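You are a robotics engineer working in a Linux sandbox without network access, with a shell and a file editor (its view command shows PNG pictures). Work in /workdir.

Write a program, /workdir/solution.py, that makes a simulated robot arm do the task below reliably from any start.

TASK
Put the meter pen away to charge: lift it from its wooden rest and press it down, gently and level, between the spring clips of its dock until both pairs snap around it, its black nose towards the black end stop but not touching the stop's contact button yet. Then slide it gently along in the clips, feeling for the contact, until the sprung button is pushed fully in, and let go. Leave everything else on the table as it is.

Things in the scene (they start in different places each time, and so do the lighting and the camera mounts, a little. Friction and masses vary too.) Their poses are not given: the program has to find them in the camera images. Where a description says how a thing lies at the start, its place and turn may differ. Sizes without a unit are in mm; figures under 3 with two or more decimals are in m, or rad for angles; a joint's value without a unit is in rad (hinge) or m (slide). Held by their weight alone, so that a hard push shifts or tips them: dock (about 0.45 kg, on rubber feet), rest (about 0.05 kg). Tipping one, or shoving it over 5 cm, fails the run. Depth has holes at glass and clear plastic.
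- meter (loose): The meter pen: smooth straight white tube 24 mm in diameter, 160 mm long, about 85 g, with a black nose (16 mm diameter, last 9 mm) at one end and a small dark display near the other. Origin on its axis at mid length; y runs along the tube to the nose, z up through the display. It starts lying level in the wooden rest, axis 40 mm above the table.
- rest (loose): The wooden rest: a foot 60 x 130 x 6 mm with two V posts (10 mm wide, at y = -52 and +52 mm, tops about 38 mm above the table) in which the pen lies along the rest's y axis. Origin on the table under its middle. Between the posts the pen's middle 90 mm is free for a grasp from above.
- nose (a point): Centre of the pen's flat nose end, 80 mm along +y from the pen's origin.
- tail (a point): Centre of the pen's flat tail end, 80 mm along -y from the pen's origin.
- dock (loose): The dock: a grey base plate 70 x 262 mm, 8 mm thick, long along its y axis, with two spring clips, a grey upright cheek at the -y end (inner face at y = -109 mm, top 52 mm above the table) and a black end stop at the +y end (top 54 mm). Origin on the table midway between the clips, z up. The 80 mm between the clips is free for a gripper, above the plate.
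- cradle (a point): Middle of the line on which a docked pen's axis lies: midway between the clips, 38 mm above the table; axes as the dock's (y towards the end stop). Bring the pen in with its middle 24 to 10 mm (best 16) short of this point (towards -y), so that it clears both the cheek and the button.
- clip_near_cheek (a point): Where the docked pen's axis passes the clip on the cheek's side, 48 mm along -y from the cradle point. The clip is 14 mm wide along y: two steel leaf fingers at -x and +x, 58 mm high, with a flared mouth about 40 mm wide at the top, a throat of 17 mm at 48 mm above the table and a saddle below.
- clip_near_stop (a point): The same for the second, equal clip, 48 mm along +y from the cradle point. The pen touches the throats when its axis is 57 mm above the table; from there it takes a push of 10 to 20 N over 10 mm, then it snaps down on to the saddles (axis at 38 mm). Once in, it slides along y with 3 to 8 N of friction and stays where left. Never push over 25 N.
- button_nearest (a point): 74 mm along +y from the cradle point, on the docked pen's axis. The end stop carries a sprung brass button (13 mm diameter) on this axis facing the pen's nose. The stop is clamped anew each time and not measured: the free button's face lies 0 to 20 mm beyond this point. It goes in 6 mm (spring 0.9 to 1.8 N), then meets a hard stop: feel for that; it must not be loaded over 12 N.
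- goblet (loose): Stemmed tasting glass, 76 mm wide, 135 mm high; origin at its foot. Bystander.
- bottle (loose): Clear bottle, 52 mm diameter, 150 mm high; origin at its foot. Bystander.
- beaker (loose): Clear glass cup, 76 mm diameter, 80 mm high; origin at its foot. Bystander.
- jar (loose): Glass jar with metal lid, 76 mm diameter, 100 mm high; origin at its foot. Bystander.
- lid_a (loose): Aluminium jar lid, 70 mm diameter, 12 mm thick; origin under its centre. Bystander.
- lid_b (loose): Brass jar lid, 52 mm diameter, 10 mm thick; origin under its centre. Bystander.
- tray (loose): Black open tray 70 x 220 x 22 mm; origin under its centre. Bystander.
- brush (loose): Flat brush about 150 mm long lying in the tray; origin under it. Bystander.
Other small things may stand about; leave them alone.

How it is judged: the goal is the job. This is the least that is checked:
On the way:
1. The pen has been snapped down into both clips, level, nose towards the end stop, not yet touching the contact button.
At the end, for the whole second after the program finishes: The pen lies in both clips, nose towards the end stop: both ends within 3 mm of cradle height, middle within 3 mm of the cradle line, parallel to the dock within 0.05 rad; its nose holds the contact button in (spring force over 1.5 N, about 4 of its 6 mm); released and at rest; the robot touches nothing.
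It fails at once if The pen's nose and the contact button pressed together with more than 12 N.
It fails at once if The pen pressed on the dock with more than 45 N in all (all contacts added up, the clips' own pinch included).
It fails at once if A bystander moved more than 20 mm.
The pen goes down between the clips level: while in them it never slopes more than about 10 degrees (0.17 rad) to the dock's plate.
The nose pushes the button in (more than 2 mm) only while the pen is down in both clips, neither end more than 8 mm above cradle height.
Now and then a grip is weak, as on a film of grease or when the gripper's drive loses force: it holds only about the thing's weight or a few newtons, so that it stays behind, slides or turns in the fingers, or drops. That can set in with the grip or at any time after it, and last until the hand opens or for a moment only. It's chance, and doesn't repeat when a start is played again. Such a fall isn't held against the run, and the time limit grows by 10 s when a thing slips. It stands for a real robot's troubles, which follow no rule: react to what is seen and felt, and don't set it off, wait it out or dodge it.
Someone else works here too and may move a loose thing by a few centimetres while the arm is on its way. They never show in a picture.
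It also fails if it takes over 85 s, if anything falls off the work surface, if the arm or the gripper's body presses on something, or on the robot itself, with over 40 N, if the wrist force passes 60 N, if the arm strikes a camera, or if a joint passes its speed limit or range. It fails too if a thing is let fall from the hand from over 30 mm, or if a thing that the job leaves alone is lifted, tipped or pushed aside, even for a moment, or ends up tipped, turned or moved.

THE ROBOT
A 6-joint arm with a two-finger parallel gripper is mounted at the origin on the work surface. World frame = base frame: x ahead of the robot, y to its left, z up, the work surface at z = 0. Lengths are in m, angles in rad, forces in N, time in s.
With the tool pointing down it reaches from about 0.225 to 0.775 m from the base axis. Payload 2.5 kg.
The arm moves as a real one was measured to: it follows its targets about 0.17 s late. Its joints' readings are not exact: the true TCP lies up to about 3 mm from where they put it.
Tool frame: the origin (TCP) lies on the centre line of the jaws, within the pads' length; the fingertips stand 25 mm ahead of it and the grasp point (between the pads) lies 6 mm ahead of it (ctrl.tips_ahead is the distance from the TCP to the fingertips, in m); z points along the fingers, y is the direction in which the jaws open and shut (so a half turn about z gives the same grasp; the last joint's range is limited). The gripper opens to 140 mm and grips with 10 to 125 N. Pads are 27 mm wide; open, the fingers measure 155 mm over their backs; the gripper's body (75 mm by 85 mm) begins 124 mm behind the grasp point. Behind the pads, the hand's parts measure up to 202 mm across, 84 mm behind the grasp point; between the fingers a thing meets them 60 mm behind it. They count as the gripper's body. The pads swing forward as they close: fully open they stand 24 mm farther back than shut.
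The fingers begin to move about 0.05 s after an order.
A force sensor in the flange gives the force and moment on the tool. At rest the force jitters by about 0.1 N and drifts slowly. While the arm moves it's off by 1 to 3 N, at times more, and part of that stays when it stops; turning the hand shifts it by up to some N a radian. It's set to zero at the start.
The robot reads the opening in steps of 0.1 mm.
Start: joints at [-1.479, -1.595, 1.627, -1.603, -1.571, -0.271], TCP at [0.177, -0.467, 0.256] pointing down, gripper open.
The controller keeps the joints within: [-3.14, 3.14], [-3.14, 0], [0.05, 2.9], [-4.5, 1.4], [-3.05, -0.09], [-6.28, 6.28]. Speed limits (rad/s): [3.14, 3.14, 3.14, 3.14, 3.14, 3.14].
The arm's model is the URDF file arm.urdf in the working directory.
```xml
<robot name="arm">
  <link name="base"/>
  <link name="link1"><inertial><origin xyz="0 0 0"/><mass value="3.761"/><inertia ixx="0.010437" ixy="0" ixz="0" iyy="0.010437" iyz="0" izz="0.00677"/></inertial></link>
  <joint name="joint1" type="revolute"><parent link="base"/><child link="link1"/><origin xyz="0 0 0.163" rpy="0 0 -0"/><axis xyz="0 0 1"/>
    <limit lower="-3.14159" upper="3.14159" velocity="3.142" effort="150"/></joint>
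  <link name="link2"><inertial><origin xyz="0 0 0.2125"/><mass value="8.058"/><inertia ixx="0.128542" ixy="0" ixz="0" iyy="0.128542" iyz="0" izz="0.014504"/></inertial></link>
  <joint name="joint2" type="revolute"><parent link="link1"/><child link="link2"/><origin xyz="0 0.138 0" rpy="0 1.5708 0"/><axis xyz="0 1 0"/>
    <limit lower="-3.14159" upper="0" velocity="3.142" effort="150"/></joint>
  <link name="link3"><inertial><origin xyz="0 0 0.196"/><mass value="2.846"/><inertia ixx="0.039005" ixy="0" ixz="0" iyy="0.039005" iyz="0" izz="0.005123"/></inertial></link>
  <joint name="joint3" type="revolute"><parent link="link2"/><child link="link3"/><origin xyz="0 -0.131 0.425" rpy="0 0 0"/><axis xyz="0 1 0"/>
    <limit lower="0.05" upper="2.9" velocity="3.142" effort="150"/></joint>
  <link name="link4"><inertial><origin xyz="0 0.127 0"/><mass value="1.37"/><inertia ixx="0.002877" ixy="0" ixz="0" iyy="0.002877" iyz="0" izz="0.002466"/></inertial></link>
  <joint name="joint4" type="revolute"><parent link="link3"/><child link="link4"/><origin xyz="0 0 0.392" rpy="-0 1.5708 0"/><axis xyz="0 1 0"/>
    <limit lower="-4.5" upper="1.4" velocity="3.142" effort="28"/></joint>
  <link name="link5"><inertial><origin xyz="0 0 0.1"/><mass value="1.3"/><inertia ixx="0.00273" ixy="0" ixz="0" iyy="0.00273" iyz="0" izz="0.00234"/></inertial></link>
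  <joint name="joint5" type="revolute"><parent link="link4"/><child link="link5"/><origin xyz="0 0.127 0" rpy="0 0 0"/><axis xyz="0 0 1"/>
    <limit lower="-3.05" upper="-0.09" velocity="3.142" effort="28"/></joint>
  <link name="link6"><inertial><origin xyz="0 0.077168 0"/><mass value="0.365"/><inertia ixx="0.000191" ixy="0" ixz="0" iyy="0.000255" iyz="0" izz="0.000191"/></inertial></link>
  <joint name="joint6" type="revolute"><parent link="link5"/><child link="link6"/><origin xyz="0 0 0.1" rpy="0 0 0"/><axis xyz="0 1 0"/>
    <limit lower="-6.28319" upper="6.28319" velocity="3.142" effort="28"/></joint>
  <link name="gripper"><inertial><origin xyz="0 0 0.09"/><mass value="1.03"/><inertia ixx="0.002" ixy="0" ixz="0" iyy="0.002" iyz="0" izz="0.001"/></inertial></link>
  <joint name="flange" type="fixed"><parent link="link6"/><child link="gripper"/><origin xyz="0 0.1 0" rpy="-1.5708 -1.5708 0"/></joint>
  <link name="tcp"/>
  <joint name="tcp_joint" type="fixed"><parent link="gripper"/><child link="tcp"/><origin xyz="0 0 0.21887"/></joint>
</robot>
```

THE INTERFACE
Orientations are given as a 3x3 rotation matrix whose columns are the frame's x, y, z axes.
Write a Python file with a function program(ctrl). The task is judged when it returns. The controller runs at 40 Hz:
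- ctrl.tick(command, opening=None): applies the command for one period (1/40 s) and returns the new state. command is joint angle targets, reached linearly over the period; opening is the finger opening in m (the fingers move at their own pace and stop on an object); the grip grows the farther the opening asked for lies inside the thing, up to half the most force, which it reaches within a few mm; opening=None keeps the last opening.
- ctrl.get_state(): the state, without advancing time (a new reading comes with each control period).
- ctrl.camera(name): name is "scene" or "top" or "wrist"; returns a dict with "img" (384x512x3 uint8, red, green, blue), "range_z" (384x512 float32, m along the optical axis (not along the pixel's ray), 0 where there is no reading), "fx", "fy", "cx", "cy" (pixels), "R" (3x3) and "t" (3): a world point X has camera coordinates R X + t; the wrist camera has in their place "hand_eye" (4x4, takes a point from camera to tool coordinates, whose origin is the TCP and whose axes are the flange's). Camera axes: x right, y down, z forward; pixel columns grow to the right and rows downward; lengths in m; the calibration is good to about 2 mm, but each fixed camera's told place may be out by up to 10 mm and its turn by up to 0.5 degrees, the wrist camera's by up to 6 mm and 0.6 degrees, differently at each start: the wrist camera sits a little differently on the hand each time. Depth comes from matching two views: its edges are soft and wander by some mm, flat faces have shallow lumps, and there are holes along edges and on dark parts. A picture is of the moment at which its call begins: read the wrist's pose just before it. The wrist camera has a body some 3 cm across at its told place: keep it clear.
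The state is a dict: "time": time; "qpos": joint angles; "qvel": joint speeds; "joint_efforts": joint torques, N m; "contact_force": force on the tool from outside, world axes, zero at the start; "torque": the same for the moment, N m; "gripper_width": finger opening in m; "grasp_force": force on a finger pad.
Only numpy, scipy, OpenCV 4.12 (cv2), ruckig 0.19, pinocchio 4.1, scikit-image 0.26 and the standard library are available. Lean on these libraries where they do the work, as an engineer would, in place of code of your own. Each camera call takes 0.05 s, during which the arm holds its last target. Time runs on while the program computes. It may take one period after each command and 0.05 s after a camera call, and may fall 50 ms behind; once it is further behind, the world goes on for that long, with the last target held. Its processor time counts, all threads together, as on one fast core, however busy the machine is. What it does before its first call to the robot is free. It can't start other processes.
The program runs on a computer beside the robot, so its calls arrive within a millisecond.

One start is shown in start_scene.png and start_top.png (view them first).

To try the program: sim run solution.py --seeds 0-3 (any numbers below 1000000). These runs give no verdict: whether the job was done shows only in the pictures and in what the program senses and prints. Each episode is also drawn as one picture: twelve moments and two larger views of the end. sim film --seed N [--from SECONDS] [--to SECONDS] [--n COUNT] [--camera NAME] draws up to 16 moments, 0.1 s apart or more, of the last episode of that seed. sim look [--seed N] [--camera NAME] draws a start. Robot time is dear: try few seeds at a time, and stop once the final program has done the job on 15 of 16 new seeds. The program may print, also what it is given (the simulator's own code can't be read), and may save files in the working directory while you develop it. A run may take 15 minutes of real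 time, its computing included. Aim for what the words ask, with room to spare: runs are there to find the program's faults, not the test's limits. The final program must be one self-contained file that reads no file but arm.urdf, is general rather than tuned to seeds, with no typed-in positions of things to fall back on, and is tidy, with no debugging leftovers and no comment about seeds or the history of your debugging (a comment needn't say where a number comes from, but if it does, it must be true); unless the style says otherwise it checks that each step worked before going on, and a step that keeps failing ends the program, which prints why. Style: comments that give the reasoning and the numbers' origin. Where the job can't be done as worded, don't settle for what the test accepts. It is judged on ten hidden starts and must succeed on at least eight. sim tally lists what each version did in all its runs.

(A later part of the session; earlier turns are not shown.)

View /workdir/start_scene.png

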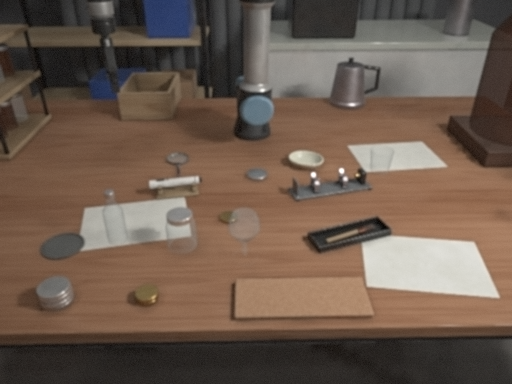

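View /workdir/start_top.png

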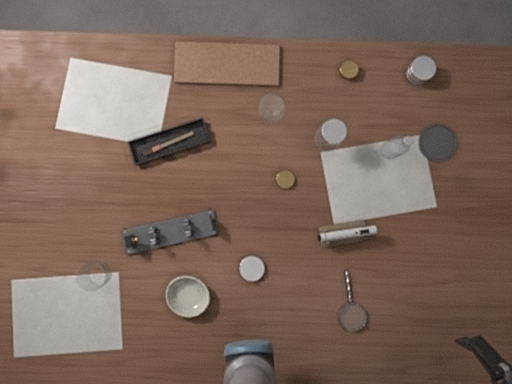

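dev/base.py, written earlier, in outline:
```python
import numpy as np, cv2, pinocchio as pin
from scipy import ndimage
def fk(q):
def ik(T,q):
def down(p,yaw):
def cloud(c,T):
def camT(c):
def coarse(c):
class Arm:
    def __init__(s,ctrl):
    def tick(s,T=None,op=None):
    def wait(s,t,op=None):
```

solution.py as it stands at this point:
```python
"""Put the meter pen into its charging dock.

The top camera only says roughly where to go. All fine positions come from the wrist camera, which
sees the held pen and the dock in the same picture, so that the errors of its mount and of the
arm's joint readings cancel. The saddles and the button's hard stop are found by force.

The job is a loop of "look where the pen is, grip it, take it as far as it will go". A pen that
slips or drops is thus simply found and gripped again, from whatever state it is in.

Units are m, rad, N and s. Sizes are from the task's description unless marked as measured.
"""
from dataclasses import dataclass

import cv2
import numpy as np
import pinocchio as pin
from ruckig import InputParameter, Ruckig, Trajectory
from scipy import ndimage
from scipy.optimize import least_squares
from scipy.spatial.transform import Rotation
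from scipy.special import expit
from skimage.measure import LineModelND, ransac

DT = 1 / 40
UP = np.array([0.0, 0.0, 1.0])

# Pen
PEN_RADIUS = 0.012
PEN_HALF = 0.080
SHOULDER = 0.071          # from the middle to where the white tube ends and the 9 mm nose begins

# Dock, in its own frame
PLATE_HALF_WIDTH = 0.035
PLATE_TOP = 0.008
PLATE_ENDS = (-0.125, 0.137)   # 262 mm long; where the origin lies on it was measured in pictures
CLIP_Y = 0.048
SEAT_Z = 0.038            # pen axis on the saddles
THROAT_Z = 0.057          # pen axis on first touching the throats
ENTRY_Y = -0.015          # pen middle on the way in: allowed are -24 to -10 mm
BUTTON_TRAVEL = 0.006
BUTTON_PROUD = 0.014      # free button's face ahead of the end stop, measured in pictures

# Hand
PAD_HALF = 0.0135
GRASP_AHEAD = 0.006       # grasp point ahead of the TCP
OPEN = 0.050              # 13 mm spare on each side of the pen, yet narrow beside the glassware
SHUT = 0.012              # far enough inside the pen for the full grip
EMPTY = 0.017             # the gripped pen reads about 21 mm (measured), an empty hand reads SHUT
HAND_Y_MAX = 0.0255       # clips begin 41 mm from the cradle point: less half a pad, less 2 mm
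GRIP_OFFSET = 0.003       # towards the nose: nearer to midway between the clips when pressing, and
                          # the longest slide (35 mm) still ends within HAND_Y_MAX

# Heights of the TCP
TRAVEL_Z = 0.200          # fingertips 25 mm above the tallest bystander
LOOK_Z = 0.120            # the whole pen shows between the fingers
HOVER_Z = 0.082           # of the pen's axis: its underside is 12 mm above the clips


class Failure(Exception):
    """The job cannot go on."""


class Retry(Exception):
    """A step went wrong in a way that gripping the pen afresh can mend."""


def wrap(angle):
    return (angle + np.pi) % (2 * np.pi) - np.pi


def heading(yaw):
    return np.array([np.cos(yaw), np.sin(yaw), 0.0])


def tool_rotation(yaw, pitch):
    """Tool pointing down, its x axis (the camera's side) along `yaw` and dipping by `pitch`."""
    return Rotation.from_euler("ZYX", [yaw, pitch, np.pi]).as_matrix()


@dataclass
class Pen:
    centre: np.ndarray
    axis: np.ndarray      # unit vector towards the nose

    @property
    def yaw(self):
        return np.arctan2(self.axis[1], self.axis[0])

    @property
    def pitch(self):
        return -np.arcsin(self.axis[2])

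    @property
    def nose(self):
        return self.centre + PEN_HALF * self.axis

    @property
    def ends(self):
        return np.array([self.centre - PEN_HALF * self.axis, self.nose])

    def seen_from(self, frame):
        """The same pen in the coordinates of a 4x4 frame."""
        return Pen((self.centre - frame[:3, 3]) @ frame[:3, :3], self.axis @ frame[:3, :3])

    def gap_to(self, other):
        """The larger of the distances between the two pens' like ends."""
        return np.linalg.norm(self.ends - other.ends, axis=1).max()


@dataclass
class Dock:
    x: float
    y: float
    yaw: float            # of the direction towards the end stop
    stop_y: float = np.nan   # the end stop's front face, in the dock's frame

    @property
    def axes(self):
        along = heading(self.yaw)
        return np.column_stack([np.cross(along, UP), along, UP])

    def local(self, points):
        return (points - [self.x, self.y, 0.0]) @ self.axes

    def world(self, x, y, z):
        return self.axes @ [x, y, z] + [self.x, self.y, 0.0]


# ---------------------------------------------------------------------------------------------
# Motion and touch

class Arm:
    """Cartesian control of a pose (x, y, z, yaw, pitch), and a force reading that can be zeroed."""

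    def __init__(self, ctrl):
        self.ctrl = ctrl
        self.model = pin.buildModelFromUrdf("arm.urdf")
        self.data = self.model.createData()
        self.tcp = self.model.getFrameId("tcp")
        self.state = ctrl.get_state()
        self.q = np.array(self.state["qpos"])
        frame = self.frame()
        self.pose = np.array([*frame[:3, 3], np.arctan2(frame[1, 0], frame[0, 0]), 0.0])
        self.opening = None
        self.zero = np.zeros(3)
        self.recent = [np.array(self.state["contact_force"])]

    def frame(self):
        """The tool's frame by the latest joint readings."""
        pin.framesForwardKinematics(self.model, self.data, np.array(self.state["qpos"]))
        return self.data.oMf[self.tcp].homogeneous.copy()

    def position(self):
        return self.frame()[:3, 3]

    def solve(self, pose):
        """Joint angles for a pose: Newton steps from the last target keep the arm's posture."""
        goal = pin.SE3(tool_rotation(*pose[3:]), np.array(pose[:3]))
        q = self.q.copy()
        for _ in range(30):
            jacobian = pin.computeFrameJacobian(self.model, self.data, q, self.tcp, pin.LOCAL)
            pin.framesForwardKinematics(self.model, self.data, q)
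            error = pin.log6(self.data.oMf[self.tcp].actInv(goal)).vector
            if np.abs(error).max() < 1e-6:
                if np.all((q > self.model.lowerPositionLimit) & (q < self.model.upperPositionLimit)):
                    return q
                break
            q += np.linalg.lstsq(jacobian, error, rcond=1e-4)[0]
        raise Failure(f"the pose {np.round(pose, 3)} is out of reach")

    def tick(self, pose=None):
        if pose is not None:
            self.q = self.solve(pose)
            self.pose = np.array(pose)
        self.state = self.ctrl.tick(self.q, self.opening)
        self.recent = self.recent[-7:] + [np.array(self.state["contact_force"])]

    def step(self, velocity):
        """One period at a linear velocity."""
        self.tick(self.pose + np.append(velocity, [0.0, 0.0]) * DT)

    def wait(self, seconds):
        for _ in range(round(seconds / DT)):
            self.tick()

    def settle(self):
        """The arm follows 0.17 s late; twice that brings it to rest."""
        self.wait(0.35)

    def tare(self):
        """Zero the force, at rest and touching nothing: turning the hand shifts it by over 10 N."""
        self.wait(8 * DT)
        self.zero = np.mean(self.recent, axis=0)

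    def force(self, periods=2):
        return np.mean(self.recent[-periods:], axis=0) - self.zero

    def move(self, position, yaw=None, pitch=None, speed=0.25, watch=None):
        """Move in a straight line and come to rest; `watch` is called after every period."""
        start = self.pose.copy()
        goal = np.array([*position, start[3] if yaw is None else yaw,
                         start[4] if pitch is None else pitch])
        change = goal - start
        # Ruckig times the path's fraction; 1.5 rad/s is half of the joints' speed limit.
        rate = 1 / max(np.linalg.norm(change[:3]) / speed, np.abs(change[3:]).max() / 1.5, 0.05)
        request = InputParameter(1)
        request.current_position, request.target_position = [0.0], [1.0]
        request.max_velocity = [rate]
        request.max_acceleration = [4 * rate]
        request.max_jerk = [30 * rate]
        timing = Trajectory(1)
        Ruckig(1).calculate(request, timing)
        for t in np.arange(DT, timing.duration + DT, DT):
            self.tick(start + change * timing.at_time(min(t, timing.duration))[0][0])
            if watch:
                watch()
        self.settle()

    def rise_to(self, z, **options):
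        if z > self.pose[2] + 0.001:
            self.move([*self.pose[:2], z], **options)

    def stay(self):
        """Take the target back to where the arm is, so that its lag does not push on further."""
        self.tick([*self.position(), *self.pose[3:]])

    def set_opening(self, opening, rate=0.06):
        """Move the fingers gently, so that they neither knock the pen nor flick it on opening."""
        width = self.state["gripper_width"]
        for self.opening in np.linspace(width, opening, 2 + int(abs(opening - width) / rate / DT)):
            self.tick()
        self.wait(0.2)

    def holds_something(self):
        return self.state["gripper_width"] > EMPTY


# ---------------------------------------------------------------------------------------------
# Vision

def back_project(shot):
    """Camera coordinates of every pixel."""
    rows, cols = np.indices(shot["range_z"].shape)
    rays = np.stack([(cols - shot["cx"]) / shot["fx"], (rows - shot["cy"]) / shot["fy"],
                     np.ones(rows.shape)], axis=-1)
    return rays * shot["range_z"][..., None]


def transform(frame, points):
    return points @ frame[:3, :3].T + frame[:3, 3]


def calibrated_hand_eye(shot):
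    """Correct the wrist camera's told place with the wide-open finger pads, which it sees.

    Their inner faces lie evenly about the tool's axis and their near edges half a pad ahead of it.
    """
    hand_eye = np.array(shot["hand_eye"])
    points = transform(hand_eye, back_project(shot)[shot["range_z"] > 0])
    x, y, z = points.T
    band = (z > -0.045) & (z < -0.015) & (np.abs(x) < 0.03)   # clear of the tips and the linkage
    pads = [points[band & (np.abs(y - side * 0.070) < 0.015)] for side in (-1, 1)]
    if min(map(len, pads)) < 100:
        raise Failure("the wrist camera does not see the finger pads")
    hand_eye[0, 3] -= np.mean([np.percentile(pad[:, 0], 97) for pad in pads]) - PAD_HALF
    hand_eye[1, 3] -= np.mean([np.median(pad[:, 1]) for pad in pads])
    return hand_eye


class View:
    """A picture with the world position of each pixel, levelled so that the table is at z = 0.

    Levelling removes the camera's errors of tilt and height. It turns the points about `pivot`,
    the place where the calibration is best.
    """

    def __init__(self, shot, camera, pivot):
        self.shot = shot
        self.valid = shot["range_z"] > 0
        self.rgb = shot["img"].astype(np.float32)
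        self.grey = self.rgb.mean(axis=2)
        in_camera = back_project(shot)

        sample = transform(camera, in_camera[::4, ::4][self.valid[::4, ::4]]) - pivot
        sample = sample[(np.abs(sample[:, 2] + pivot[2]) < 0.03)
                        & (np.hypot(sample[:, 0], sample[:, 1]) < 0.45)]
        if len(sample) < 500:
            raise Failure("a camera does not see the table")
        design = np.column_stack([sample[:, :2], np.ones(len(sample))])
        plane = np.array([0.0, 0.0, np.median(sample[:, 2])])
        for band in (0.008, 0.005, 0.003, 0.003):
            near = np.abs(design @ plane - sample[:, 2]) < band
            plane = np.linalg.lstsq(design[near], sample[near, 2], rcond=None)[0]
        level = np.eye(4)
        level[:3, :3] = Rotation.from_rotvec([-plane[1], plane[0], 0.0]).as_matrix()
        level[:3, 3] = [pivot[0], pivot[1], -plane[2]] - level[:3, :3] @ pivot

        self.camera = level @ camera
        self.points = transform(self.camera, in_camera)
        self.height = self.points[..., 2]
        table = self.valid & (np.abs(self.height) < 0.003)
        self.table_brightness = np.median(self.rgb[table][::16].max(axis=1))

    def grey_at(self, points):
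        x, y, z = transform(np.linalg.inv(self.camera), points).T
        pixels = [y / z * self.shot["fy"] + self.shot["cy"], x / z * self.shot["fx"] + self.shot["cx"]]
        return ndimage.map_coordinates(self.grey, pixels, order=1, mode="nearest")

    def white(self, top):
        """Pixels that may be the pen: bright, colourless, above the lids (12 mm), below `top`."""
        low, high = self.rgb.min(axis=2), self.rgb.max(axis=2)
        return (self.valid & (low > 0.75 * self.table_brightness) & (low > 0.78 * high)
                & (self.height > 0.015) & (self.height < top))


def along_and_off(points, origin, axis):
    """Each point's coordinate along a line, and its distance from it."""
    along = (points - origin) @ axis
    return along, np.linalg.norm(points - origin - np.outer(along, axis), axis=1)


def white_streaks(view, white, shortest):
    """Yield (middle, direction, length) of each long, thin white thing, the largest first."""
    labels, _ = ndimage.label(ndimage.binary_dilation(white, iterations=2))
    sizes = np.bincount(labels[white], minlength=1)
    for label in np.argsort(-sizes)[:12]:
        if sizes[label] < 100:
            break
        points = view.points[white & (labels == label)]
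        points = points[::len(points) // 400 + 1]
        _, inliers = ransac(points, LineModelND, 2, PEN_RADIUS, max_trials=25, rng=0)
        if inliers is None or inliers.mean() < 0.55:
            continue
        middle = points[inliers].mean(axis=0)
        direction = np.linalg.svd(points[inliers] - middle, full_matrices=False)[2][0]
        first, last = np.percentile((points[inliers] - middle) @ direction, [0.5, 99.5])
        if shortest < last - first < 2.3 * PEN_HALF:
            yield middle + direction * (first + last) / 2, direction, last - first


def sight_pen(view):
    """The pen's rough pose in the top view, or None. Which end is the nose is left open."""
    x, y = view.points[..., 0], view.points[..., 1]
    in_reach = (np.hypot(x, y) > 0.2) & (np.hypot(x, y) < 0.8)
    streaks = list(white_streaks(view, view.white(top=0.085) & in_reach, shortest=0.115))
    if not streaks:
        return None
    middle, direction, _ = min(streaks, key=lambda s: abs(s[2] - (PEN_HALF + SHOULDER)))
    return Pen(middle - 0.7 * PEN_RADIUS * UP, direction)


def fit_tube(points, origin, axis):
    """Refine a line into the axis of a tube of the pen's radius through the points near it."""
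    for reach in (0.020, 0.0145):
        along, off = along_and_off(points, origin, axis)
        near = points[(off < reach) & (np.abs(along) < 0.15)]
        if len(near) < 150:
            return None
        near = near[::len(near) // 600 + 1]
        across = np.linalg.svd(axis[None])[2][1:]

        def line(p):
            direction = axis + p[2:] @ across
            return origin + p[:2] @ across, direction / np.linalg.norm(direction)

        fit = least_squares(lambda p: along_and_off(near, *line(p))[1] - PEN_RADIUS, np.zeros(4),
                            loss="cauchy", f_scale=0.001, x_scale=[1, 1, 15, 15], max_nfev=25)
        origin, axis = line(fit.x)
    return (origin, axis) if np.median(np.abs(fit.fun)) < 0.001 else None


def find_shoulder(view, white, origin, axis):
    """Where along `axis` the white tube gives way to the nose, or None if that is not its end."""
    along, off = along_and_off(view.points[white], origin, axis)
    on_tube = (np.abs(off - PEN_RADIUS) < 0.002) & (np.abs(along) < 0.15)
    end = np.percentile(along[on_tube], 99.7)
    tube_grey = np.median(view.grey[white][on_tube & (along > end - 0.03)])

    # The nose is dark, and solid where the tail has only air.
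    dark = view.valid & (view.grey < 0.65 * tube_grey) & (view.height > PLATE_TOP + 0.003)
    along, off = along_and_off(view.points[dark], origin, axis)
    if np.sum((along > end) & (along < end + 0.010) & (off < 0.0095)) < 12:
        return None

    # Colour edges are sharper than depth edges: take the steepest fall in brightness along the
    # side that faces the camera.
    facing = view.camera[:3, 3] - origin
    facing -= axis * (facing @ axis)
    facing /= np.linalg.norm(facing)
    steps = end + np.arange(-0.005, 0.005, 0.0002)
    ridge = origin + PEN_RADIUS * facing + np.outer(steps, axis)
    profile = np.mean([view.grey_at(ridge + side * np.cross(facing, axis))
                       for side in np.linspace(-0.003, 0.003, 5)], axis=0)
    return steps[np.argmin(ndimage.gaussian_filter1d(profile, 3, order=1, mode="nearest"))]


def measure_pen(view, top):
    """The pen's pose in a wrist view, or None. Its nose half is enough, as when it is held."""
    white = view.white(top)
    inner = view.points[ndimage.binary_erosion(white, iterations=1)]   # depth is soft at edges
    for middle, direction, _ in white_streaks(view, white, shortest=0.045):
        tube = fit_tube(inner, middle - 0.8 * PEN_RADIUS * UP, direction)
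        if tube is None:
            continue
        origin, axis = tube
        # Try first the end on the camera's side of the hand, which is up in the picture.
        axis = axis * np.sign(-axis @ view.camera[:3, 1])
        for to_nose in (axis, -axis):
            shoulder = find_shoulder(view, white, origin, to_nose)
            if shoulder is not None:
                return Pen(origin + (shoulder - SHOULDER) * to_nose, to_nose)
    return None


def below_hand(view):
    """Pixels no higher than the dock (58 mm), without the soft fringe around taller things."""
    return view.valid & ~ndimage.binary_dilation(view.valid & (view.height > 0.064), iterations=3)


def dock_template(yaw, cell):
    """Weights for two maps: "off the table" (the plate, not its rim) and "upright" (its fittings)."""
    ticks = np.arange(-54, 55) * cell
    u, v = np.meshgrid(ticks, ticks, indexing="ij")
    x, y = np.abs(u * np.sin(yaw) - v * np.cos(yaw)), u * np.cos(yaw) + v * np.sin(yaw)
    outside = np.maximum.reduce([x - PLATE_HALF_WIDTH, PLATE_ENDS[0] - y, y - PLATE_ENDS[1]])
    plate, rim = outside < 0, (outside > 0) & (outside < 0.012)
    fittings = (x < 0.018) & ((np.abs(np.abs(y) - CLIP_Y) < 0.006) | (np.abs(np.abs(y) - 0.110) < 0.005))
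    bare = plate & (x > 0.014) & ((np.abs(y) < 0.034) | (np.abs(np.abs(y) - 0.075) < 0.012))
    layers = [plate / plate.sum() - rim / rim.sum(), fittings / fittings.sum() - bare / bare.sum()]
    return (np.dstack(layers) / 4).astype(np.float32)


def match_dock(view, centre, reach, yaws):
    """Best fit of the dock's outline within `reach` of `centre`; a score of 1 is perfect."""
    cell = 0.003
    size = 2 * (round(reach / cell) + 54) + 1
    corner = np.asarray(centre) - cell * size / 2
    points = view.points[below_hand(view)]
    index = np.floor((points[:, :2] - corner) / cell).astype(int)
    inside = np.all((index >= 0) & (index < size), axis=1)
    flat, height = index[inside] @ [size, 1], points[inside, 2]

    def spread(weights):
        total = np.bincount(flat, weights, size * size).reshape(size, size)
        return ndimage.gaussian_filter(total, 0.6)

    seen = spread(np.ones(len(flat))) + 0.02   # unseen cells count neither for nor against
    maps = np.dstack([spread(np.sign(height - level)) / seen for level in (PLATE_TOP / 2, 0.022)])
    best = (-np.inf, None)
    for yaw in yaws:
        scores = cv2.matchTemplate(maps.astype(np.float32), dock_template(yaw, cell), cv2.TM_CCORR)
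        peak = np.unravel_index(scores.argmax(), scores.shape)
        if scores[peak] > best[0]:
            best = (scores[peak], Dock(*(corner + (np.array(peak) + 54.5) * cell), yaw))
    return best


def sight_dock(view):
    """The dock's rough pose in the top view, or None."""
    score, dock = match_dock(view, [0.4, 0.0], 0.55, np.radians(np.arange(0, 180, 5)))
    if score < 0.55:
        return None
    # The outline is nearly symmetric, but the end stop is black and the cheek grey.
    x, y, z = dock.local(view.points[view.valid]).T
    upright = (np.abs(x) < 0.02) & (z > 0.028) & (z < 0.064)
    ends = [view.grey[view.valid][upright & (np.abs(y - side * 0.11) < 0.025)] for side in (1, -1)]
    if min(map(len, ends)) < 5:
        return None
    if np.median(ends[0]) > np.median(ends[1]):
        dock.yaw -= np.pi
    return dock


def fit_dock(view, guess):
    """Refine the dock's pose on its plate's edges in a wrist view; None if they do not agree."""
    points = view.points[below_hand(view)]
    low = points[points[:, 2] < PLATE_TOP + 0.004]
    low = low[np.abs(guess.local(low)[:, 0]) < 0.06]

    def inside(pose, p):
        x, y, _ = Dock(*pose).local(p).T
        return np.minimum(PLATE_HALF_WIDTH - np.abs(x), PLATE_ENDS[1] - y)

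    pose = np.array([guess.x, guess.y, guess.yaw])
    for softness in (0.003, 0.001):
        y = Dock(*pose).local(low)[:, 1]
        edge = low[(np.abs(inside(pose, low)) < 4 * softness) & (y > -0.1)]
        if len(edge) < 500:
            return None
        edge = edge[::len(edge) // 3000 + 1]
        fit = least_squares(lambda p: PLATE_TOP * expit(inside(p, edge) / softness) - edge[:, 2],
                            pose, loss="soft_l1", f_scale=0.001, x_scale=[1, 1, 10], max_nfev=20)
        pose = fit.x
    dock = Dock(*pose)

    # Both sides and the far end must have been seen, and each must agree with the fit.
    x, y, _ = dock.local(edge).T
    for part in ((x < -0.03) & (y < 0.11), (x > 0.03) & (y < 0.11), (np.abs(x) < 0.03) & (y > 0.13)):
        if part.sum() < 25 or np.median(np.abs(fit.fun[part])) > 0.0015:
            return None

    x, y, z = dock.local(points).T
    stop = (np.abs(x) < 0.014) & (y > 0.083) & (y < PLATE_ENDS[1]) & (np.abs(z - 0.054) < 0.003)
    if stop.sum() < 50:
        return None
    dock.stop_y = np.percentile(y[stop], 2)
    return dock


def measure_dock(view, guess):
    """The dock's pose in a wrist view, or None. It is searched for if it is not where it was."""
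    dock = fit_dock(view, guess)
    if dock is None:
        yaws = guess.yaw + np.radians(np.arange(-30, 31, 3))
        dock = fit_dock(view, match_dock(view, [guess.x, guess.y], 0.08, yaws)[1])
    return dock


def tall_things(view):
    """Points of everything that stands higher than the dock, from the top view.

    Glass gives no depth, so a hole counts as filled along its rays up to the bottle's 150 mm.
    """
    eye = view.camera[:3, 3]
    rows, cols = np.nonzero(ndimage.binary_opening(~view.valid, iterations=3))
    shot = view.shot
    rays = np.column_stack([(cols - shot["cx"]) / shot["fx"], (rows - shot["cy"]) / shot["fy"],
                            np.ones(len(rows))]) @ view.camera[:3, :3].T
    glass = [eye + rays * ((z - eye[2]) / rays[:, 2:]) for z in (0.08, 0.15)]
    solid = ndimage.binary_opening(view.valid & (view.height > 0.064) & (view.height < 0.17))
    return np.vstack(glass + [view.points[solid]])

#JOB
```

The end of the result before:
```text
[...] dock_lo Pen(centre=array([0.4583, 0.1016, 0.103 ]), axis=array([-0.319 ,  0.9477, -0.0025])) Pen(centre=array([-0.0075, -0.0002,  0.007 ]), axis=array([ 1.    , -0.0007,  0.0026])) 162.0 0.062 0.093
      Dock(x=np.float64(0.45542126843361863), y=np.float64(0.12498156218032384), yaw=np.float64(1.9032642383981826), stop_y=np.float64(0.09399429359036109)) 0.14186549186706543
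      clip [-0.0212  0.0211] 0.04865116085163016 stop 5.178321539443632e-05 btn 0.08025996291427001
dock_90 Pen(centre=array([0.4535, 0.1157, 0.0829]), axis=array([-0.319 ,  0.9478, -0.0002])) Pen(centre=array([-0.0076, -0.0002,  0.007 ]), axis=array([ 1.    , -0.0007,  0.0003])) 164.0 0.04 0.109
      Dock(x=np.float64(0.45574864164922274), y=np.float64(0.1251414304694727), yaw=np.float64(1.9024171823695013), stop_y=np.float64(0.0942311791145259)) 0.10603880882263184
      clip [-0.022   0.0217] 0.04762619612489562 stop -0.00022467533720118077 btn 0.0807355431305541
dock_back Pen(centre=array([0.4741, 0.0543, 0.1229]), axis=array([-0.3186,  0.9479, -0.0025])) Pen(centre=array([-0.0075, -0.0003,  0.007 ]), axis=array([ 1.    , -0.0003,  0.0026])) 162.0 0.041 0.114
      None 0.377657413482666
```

```bash
cd /workdir; cat > dev/t.py <<'E'
import sys;sys.path.insert(0,'.')
from solution import *
import pickle,time
sys.path.insert(0,'dev')
from base import camT,fk
np.set_printoptions(precision=4,suppress=True,linewidth=200)
ims=[]
for s in range(4):
    d=pickle.load(open(f'data/s{s}.pkl','rb'));t=time.time()
    v=View(d['top'],camT(d['top']),np.array([.5,0,0]))
    w=v.white(.085); im=d['top']['img'][...,::-1].copy(); im[w]=(0,0,255); ims.append(im)
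    print(list(white_streaks(v,w,.02)))
cv2.imwrite('m.png',cv2.resize(np.vstack([np.hstack(ims[:2]),np.hstack(ims[2:])]),None,fx=1.7,fy=1.7))
E
python3 dev/t.py
```

View /workdir/m.png

```text
[]
[(array([ 0.5468, -0.261 ,  0.0485]), array([-0.2313,  0.9724,  0.0306]), np.float64(0.14883319934542624))]
[(array([ 0.4243, -0.3717,  0.0491]), array([-0.298 , -0.9543, -0.0204]), np.float64(0.1496215059604882))]
[(array([ 0.4638, -0.2506,  0.0483]), array([-0.106 , -0.9944,  0.0021]), np.float64(0.15244889530079814))]
```

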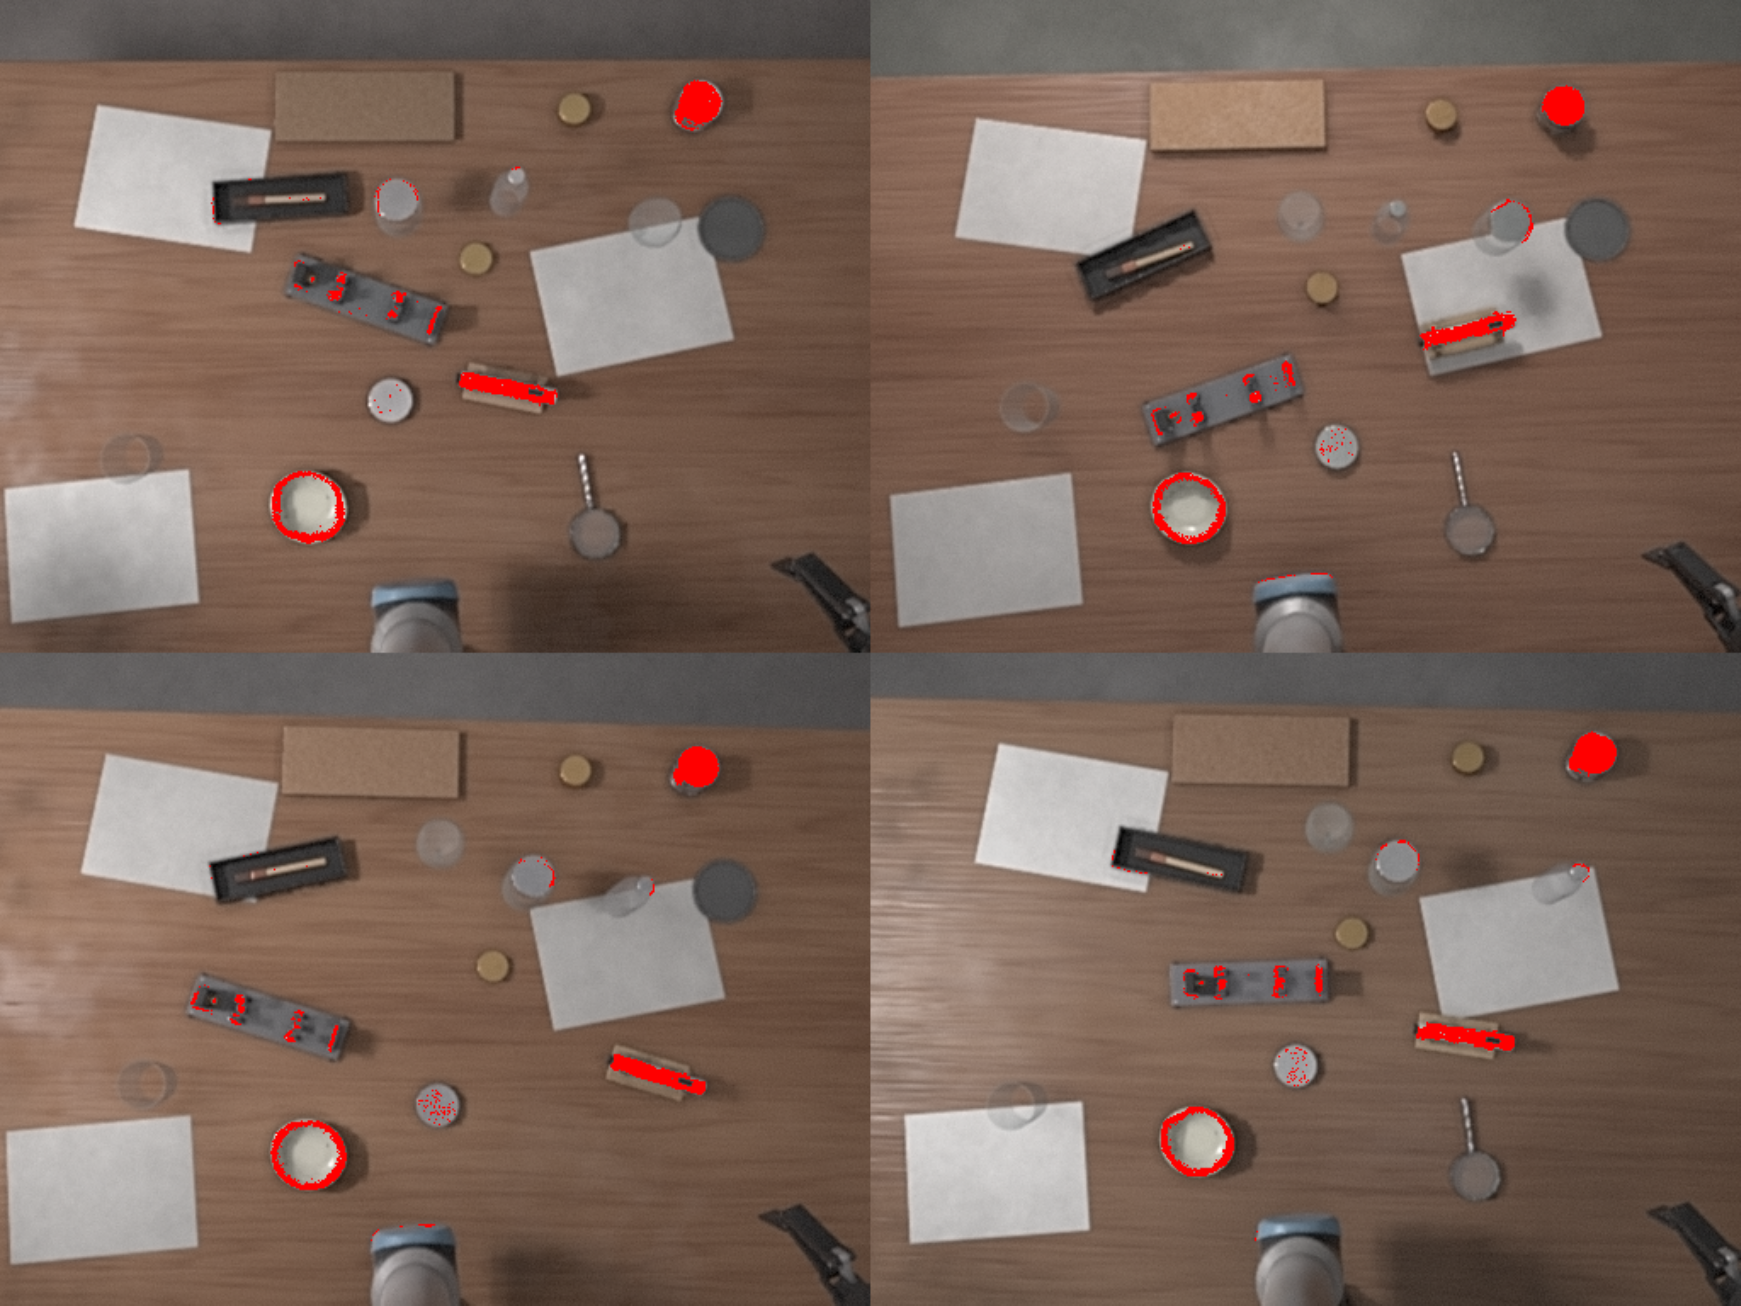

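```bash
cd /workdir; python3 - <<'E'
s=open('solution.py').read()
s=s.replace("ransac(points, LineModelND, 2, PEN_RADIUS, max_trials=25, rng=0)","ransac(points, LineModelND, 2, 1.5 * PEN_RADIUS, max_trials=30, rng=0)")
s=s.replace("HOVER_Z = 0.082           # of the pen's axis: its underside is 12 mm above the clips",
"CARRY_Z = 0.105           # pen's underside 29 mm above the clips: room to sag, yet a short fall")
s=s.replace("#JOB\n",'''
# ---------------------------------------------------------------------------------------------
# The job

class Job:
    def __init__(self, ctrl):
        self.ctrl = ctrl
        self.arm = Arm(ctrl)
        self.home = self.arm.pose.copy()
        self.hand_eye = calibrated_hand_eye(ctrl.camera("wrist"))
        top = self.top_view()
        self.tall = tall_things(top)
        self.dock = sight_dock(top)
        if self.dock is None:
            raise Failure("the top camera does not find the dock")

    def say(self, text):
        print(f"{self.arm.state['time']:5.1f} s  {text}")

    # Looking

    def top_view(self):
        shot = self.ctrl.camera("top")
        camera = np.eye(4)
        camera[:3, :3], camera[:3, 3] = shot["R"].T, -shot["R"].T @ shot["t"]
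        return View(shot, camera, pivot=np.array([0.5, 0.0, 0.0]))   # mid-reach, ahead of the robot

    def look(self):
        """A wrist view and the pen in it (or None)."""
        self.arm.tick()
        frame = self.arm.frame()
        view = View(self.ctrl.camera("wrist"), frame @ self.hand_eye, frame[:3, 3])
        return view, measure_pen(view, top=frame[2, 3] + 0.06)

    def update_dock(self, view):
        dock = measure_dock(view, self.dock)
        if dock is not None:
            self.dock = dock
        return dock is not None

    def look_at_both(self):
        """The pen, with the dock measured in the same picture."""
        for _ in range(3):
            view, pen = self.look()
            if pen is not None and self.update_dock(view):
                return pen
        raise Retry("the wrist camera does not show both the pen and the dock")

    def search(self):
        """The pen's rough pose by the top camera, with the arm drawn back if it hides the pen."""
        pen = sight_pen(self.top_view())
        if pen is None:
            self.arm.rise_to(TRAVEL_Z)
            self.arm.move(self.home[:3], pitch=0.0, speed=0.4)
            pen = sight_pen(self.top_view())
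        if pen is None:
            raise Failure("the top camera does not find the pen within reach")
        # Guess the end that needs less turning; the wrist camera will see which is the nose.
        return Pen(pen.centre, pen.axis * np.sign(pen.axis @ heading(self.dock.yaw)))

    def in_dock(self, pen):
        """Does the pen lie along the clips, in them or on their throats?"""
        tail, nose = self.dock.local(pen.ends)
        return (max(abs(tail[0]), abs(nose[0])) < 0.008 and tail[1] < -CLIP_Y < CLIP_Y < nose[1]
                and SEAT_Z - 0.010 < pen.centre[2] < THROAT_Z + 0.006)

    def seated(self, pen):
        """Is it down in both clips? The 2.5 mm are a little stricter than the job's 3 mm."""
        return self.in_dock(pen) and np.abs(pen.ends[:, 2] - SEAT_Z).max() < 0.0025

    def button_depth(self, pen):
        """How far the nose is past the free button's face; negative while short of it."""
        return self.dock.local(pen.nose)[1] - (self.dock.stop_y - BUTTON_PROUD)

    # Gripping

    def hand_yaw(self, yaw):
        """`yaw` within half a turn of the dock's, as far as the last joint's range allows."""
        yaw = self.dock.yaw + wrap(yaw - self.dock.yaw)
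        return yaw if abs(yaw) < 4.7 else wrap(yaw)

    def plan_grip(self, pen, view):
        """Tool pose (position, yaw, pitch) that grips the pen with the camera on the nose's side."""
        if self.in_dock(pen):
            hand_y = np.clip(self.dock.local(pen.centre)[1] + GRIP_OFFSET, -HAND_Y_MAX, HAND_Y_MAX)
            point = pen.centre + pen.axis * (hand_y - self.dock.local(pen.centre)[1])
            return point + GRASP_AHEAD * UP, self.hand_yaw(pen.yaw), 0.0

        # A fallen pen may lie low or beside something: try other places along it, as far as they
        # leave the fingers between the clips later, and keep the tips 3 mm off what lies below.
        rotation = tool_rotation(pen.yaw, pen.pitch)
        solid = view.points[below_hand(view)]
        options = []
        for offset in (GRIP_OFFSET, -0.008, 0.014, 0.025, 0.036):
            point = pen.centre + offset * pen.axis
            x, y, z = np.abs((solid - point) @ rotation[:, :2]).T.tolist() + [(solid - point) @ rotation[:, 2]]
            x, y = np.array(x), np.array(y)
            below = z[(x < PAD_HALF + 0.003) & (y > PEN_RADIUS + 0.005) & (y < OPEN / 2 + 0.011)]
            room = min(np.percentile(below, 3) if len(below) else np.inf, point[2]) - 0.003
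            reach = min(room, self.ctrl.tips_ahead - GRASP_AHEAD)   # fingertips past the axis
            position = point + (reach - self.ctrl.tips_ahead) * rotation[:, 2]
            options.append((min(reach, 0.007), -abs(offset - GRIP_OFFSET), position))
        reach, _, position = max(options, key=lambda option: option[:2])
        if reach < 0.0:
            raise Failure("the pen lies where the fingers cannot get around it")
        return position, self.hand_yaw(pen.yaw), pen.pitch

    def go_over(self, position, yaw, pitch=0.0):
        """Take the empty hand to a pose above the table, over the top of any tall thing between."""
        arm = self.arm
        if self.passes_tall_thing(position, yaw):
            arm.rise_to(TRAVEL_Z)
            arm.move([*position[:2], TRAVEL_Z], yaw, pitch, speed=0.35)
        arm.rise_to(position[2])
        arm.move(position, yaw, pitch, speed=0.35)

    def passes_tall_thing(self, position, yaw):
        """Would pen or hand (190 x 160 mm with a margin) meet one on the straight way to a pose?"""
        start = self.arm.pose[:4]
        for x, y, _, turn in np.linspace(start, [*position, yaw], 25):
            near = np.abs((self.tall - [x, y, 0.0]) @ tool_rotation(turn, 0.0)[:, :2])
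            if np.sum(np.all(near < [0.095, 0.080], axis=1)) > 5:
                return True
        return False

    def reach_pen(self, pen):
        """Bring the open fingers around the pen, looking again at every stop: it may have moved.

        `pen` is where it is thought to be, or None if the hand is to look from where it is.
        """
        arm = self.arm
        if pen is not None:
            self.go_over([*pen.centre[:2], LOOK_Z], self.hand_yaw(pen.yaw))
        for _ in range(12):
            before, (view, pen) = pen, self.look()
            if pen is None:
                arm.rise_to(LOOK_Z)
                pen = self.search()
                self.go_over([*pen.centre[:2], LOOK_Z], self.hand_yaw(pen.yaw))
                continue
            if np.linalg.norm(self.dock.local(pen.centre)[:2]) < 0.06:
                self.update_dock(view)
            position, yaw, pitch = self.plan_grip(pen, view)
            error = (position - arm.position()) @ arm.frame()[:3, :3]
            turn = max(abs(yaw - arm.pose[3]), abs(pitch - arm.pose[4]))
            if np.abs(error).max() < 0.0015 and turn < 0.015:
                return pen
            if abs(error[1]) < 0.008 and abs(error[0]) < 0.03 and turn < 0.15 and error[2] < 0.06:
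                # The pen is between or just below the fingers; go on once it lies still.
                if before is not None and pen.gap_to(before) < 0.004:
                    self.descend(position, yaw, pitch)
            else:
                # Stop with the fingertips about 15 mm above the pen, and above the dock's fittings.
                above = position - 0.046 * tool_rotation(yaw, pitch)[:, 2]
                above[2] = max(above[2], 0.088) if error[2] > 0.08 else above[2]
                if np.linalg.norm(error[:2]) < 0.02 and turn < 0.15 and error[2] > 0.04:
                    arm.move(above, yaw, pitch, speed=0.15)
                else:
                    self.go_over([*position[:2], max(LOOK_Z, above[2])], yaw, pitch)
        raise Retry("the pen does not lie still for the fingers")

    def descend(self, position, yaw, pitch):
        """Lower the open fingers beside the pen, giving up if they meet anything."""
        arm = self.arm
        start = arm.pose.copy()

        def feel():
            if np.linalg.norm(arm.force()) > 6.0:   # twice the sensor's error in motion
                arm.stay()
                arm.move(start[:3], speed=0.1)
                raise Retry("the fingers met something beside the pen")

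        arm.tare()
        arm.move(position, yaw, pitch, speed=0.05, watch=feel)

    def grip(self):
        self.arm.tare()   # the last moment at which the hand is sure to touch nothing
        self.arm.set_opening(SHUT)
        if not self.arm.holds_something():
            raise Retry("the fingers closed on nothing")

    # Carrying

    def check_held(self):
        if not self.arm.holds_something():
            self.arm.stay()
            raise Retry("the pen dropped out of the fingers")

    def lift(self, pen):
        """Raise the pen 12 mm, from where it can still be put back, and see that it came along."""
        arm = self.arm
        start = arm.position()
        arm.move(start + 0.012 * UP, speed=0.06)
        self.check_held()
        _, lifted = self.look()
        if lifted is None or lifted.gap_to(Pen(pen.centre + 0.012 * UP, pen.axis)) > 0.004:
            risen = 0.012 if lifted is None else np.min((lifted.ends - pen.ends)[:, 2])
            arm.move(arm.pose[:3] - np.clip(risen, 0.0, 0.012) * UP, speed=0.03)
            raise Retry("the pen slipped on lifting")

    def carry(self, pen):
        arm = self.arm
        hand_y = ENTRY_Y + (arm.position() - pen.centre) @ pen.axis
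        goal, yaw = self.dock.world(0.0, hand_y, CARRY_Z), self.hand_yaw(self.dock.yaw)
        height = TRAVEL_Z if self.passes_tall_thing(goal, yaw) else CARRY_Z
        arm.rise_to(height, speed=0.15, watch=self.check_held)
        arm.move([*goal[:2], height], yaw, 0.0, watch=self.check_held)
        if height > CARRY_Z:
            arm.move(goal, speed=0.15, watch=self.check_held)

    def line_up(self):
        """Hold the pen level just above the clips' mouths, however it sits in the fingers."""
        arm = self.arm
        for _ in range(7):
            self.check_held()
            pen = self.look_at_both()
            goal = Pen(self.dock.world(0.0, ENTRY_Y, THROAT_Z + 0.007), heading(self.dock.yaw))
            if pen.gap_to(goal) < 0.0012:
                return pen
            # Come down between the mouths only once over them (they leave 8 mm a side).
            if np.linalg.norm((pen.ends - goal.ends)[:, :2], axis=1).max() > 0.004 or abs(pen.pitch) > 0.05:
                goal.centre[2] = max(CARRY_Z - 0.02, pen.centre[2] - 0.02)
                arm.rise_to(arm.pose[2] + goal.centre[2] - pen.centre[2], speed=0.1)
            yaw, pitch = arm.pose[3] + wrap(goal.yaw - pen.yaw), arm.pose[4] - pen.pitch
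            if abs(pitch) > 0.8:
                raise Failure("the pen has turned too far in the fingers to be levelled")
            held = pen.seen_from(arm.frame())
            arm.move(goal.centre - tool_rotation(yaw, pitch) @ held.centre, yaw, pitch,
                     speed=0.08, watch=self.check_held)
        raise Failure("the pen cannot be lined up with the clips")

    # Docking

    def sideways(self):
        """Velocity that yields to side force, so that the clips centre the pen and the dock stays."""
        across = self.dock.axes[:, 0]
        force = self.arm.force() @ across
        return across * np.clip(YIELD * (force - np.clip(force, -0.7, 0.7)), -0.002, 0.002)

    def gripped_squarely(self, pen):
        """Is the grip fit for the press and the slide: upright, mid-pen, and well on the pads?"""
        held = pen.seen_from(self.arm.frame()).centre
        return (abs(self.arm.pose[4]) < 0.06 and abs(held[0] + GRIP_OFFSET) < 0.003
                and -0.004 < held[2] < 0.018)

    def lay_on_clips(self, pen):
        """Lower a badly held pen until it lies on the throats, where it can be gripped anew."""
        arm = self.arm
        lowest = arm.pose[2] - (pen.centre[2] - THROAT_Z)
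        while arm.pose[2] > lowest and arm.force()[2] < 2.0:
            arm.step(-0.008 * UP)
        arm.settle()
        raise Retry("the pen sits badly in the fingers")

    def press(self, pen):
        """Push the pen through the throats. The force rises, vanishes at the snap, and returns on
        the saddles."""
        arm = self.arm
        start = arm.pose[2]
        to_axis = pen.centre[2] - arm.position()[2]
        peak, snapped = 0.0, False
        while True:
            push = arm.force()[2]
            peak = max(peak, push)
            snapped = snapped or (peak > 6.0 and push < 1.5)
            if snapped and push > 3.0:
                break
            aim = arm.pose[2] + to_axis
            if push > PRESS_LIMIT or aim < SEAT_Z - 0.005:
                arm.stay()
                while arm.force()[2] > 2.0 and arm.pose[2] < start:
                    arm.step(0.004 * UP)
                raise Retry(f"the pen did not snap in (pushed with {peak:.0f} N)")
            # The arm gives only 1 mm in 18 N (measured) and stops 0.17 s late: creep on to the saddles.
            speed = 0.007 if aim > SEAT_Z + 0.002 else 0.002
            arm.step(self.sideways() - speed * UP)
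        arm.stay()
        arm.wait(0.2)
        pen = self.look_at_both()
        if not self.seated(pen):
            raise Retry("the pen is not down in both clips")
        self.say(f"snapped in with {peak:.0f} N, {-1000 * self.button_depth(pen):.1f} mm short of the button")
        return pen

    def slide(self, pen):
        """Slide the pen on until the button's hard stop is felt."""
        arm = self.arm
        along = heading(self.dock.yaw)
        start = arm.position()
        first_depth = self.button_depth(pen)
        room = HAND_Y_MAX - self.dock.local(start)[1]
        drag = []
        while True:
            gone = (arm.position() - start) @ along
            aimed = (arm.pose[:3] - start) @ along
            resistance = -arm.force(3) @ along
            if 0.003 < gone and first_depth + gone < 0.0:
                drag.append(resistance)
            limit = np.median(drag[-30:]) + 5.0 if len(drag) > 8 else 12.0
            if resistance > limit:
                break
            if aimed > room or first_depth + aimed > BUTTON_TRAVEL + 0.005:
                raise Retry("the button's hard stop was not felt")
            speed = 0.006 if first_depth + aimed < 0.002 else 0.002
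            sink = np.clip(YIELD * (HOLD_DOWN - arm.force()[2]), -0.002, 0.002)
            arm.step(speed * along + self.sideways() - sink * UP)
        arm.stay()
        self.say(f"hard stop felt at {resistance:.1f} N, of which {np.median(drag):.1f} N friction")

    def finish(self):
        """Let go, draw the hand up and see that the pen has stayed."""
        self.arm.set_opening(OPEN)
        self.arm.rise_to(0.095, speed=0.1)
        pen = self.look_at_both()
        depth = self.button_depth(pen)
        if not self.seated(pen) or depth < BUTTON_TRAVEL - 0.0012:
            raise Retry(f"the pen is not home (button {1000 * depth:.1f} mm in)")
        self.say(f"done: the pen lies in both clips and holds the button {1000 * depth:.1f} mm in")

    def attempt(self, guess):
        pen = self.reach_pen(guess)
        self.grip()
        if not self.in_dock(pen):
            self.lift(pen)
            self.carry(pen)
            pen = self.line_up()
            self.arm.tare()
            if not self.gripped_squarely(pen):
                self.lay_on_clips(pen)
        if not self.seated(pen):
            pen = self.press(pen)
        self.slide(pen)
        self.finish()

    def run(self):
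        self.arm.opening = OPEN
        guess = self.search()
        for _ in range(ATTEMPTS):
            try:
                return self.attempt(guess)
            except Retry as trouble:
                self.say(f"{trouble}; gripping again")
                self.arm.set_opening(OPEN)
                guess = None
        raise Failure(f"{ATTEMPTS} attempts failed")


def program(ctrl):
    cv2.setNumThreads(1)
    try:
        Job(ctrl).run()
    except Failure as reason:
        print(f"Stopped: {reason}.")
''')
s=s.replace('''

class Failure(Exception)''','''
# Touch
YIELD = 0.00012           # m/s per N
PRESS_LIMIT = 23.0
HOLD_DOWN = 5.0
ATTEMPTS = 6


class Failure(Exception)''',1)
open('solution.py','w').write(s)
E
cat > dev/wrap.py <<'E'

# ---- development recorder
_program=program
class Rec:
    def __init__(s,c): s.c=c; s.log=[]; s.shots=[]; s.tips_ahead=c.tips_ahead; s.st=c.get_state(); s.marks=[]; s.hook=None
    def get_state(s): return s.c.get_state()
    def tick(s,q,op=None):
        if s.hook: op=s.hook(s,op)
        s.st=s.c.tick(q,op); s.log.append((s.st,np.array(q),op)); return s.st
    def camera(s,n):
        c=s.c.camera(n); s.shots.append((n,s.st,c)); return c
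def _mark(name):
    f=getattr(Job,name)
    def g(self,*a,**k):
        self.ctrl.job=self
        self.ctrl.marks.append((name,self.arm.state['time'],dict(vars(self.dock)))); return f(self,*a,**k)
    setattr(Job,name,g)
for _n in 'reach_pen descend grip lift carry line_up lay_on_clips press slide finish search'.split(): _mark(_n)
HOOK=None
def program(ctrl):
    import pickle,traceback
    r=Rec(ctrl); r.hook=HOOK
    try: _program(r)
    except Exception: traceback.print_exc(); print(traceback.format_exc())
    try:
        for _ in range(40): r.tick(r.log[-1][1],r.log[-1][2])
        j=r.job; v,p=j.look()
        if p is not None and j.update_dock(v): print('  [1 s later] button %.1f'%(1000*j.button_depth(p)),'ends',np.round(j.dock.local(p.ends)*1000,1).tolist(),'stop',round(j.dock.stop_y*1000,1))
    except Exception as e: print('post',repr(e))
    print('  marks',' '.join(f'{m[0]}@{m[1]:.1f}' for m in r.marks))
    tag=int(abs(r.shots[1][2]['t'][0])*1e7); print('  tag',tag)
    pickle.dump(dict(log=r.log,shots=r.shots,marks=r.marks),open(f'data/r_{tag}.pkl','wb'))
E
cat solution.py dev/wrap.py > dev/run.py; python3 -c "import sys;sys.path.insert(0,'dev');import run" && sim run dev/run.py --seeds 0
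```

```text
seed 0: ran (9.82 s, 0.79 s of it while the program computed)
  peaks (forces smoothed over 0.04 s; joint_speed as a share of its limit): {'wrist_N': 1.33, 'joint_speed': 0.32}
  printed:
    Stopped: the pen lies where the fingers cannot get around it.
      marks search@0.0 reach_pen@0.0 descend@5.2
      tag 56830
seed 0 drawn, picture: /workdir/pics/film_7_0.png
1 run
```

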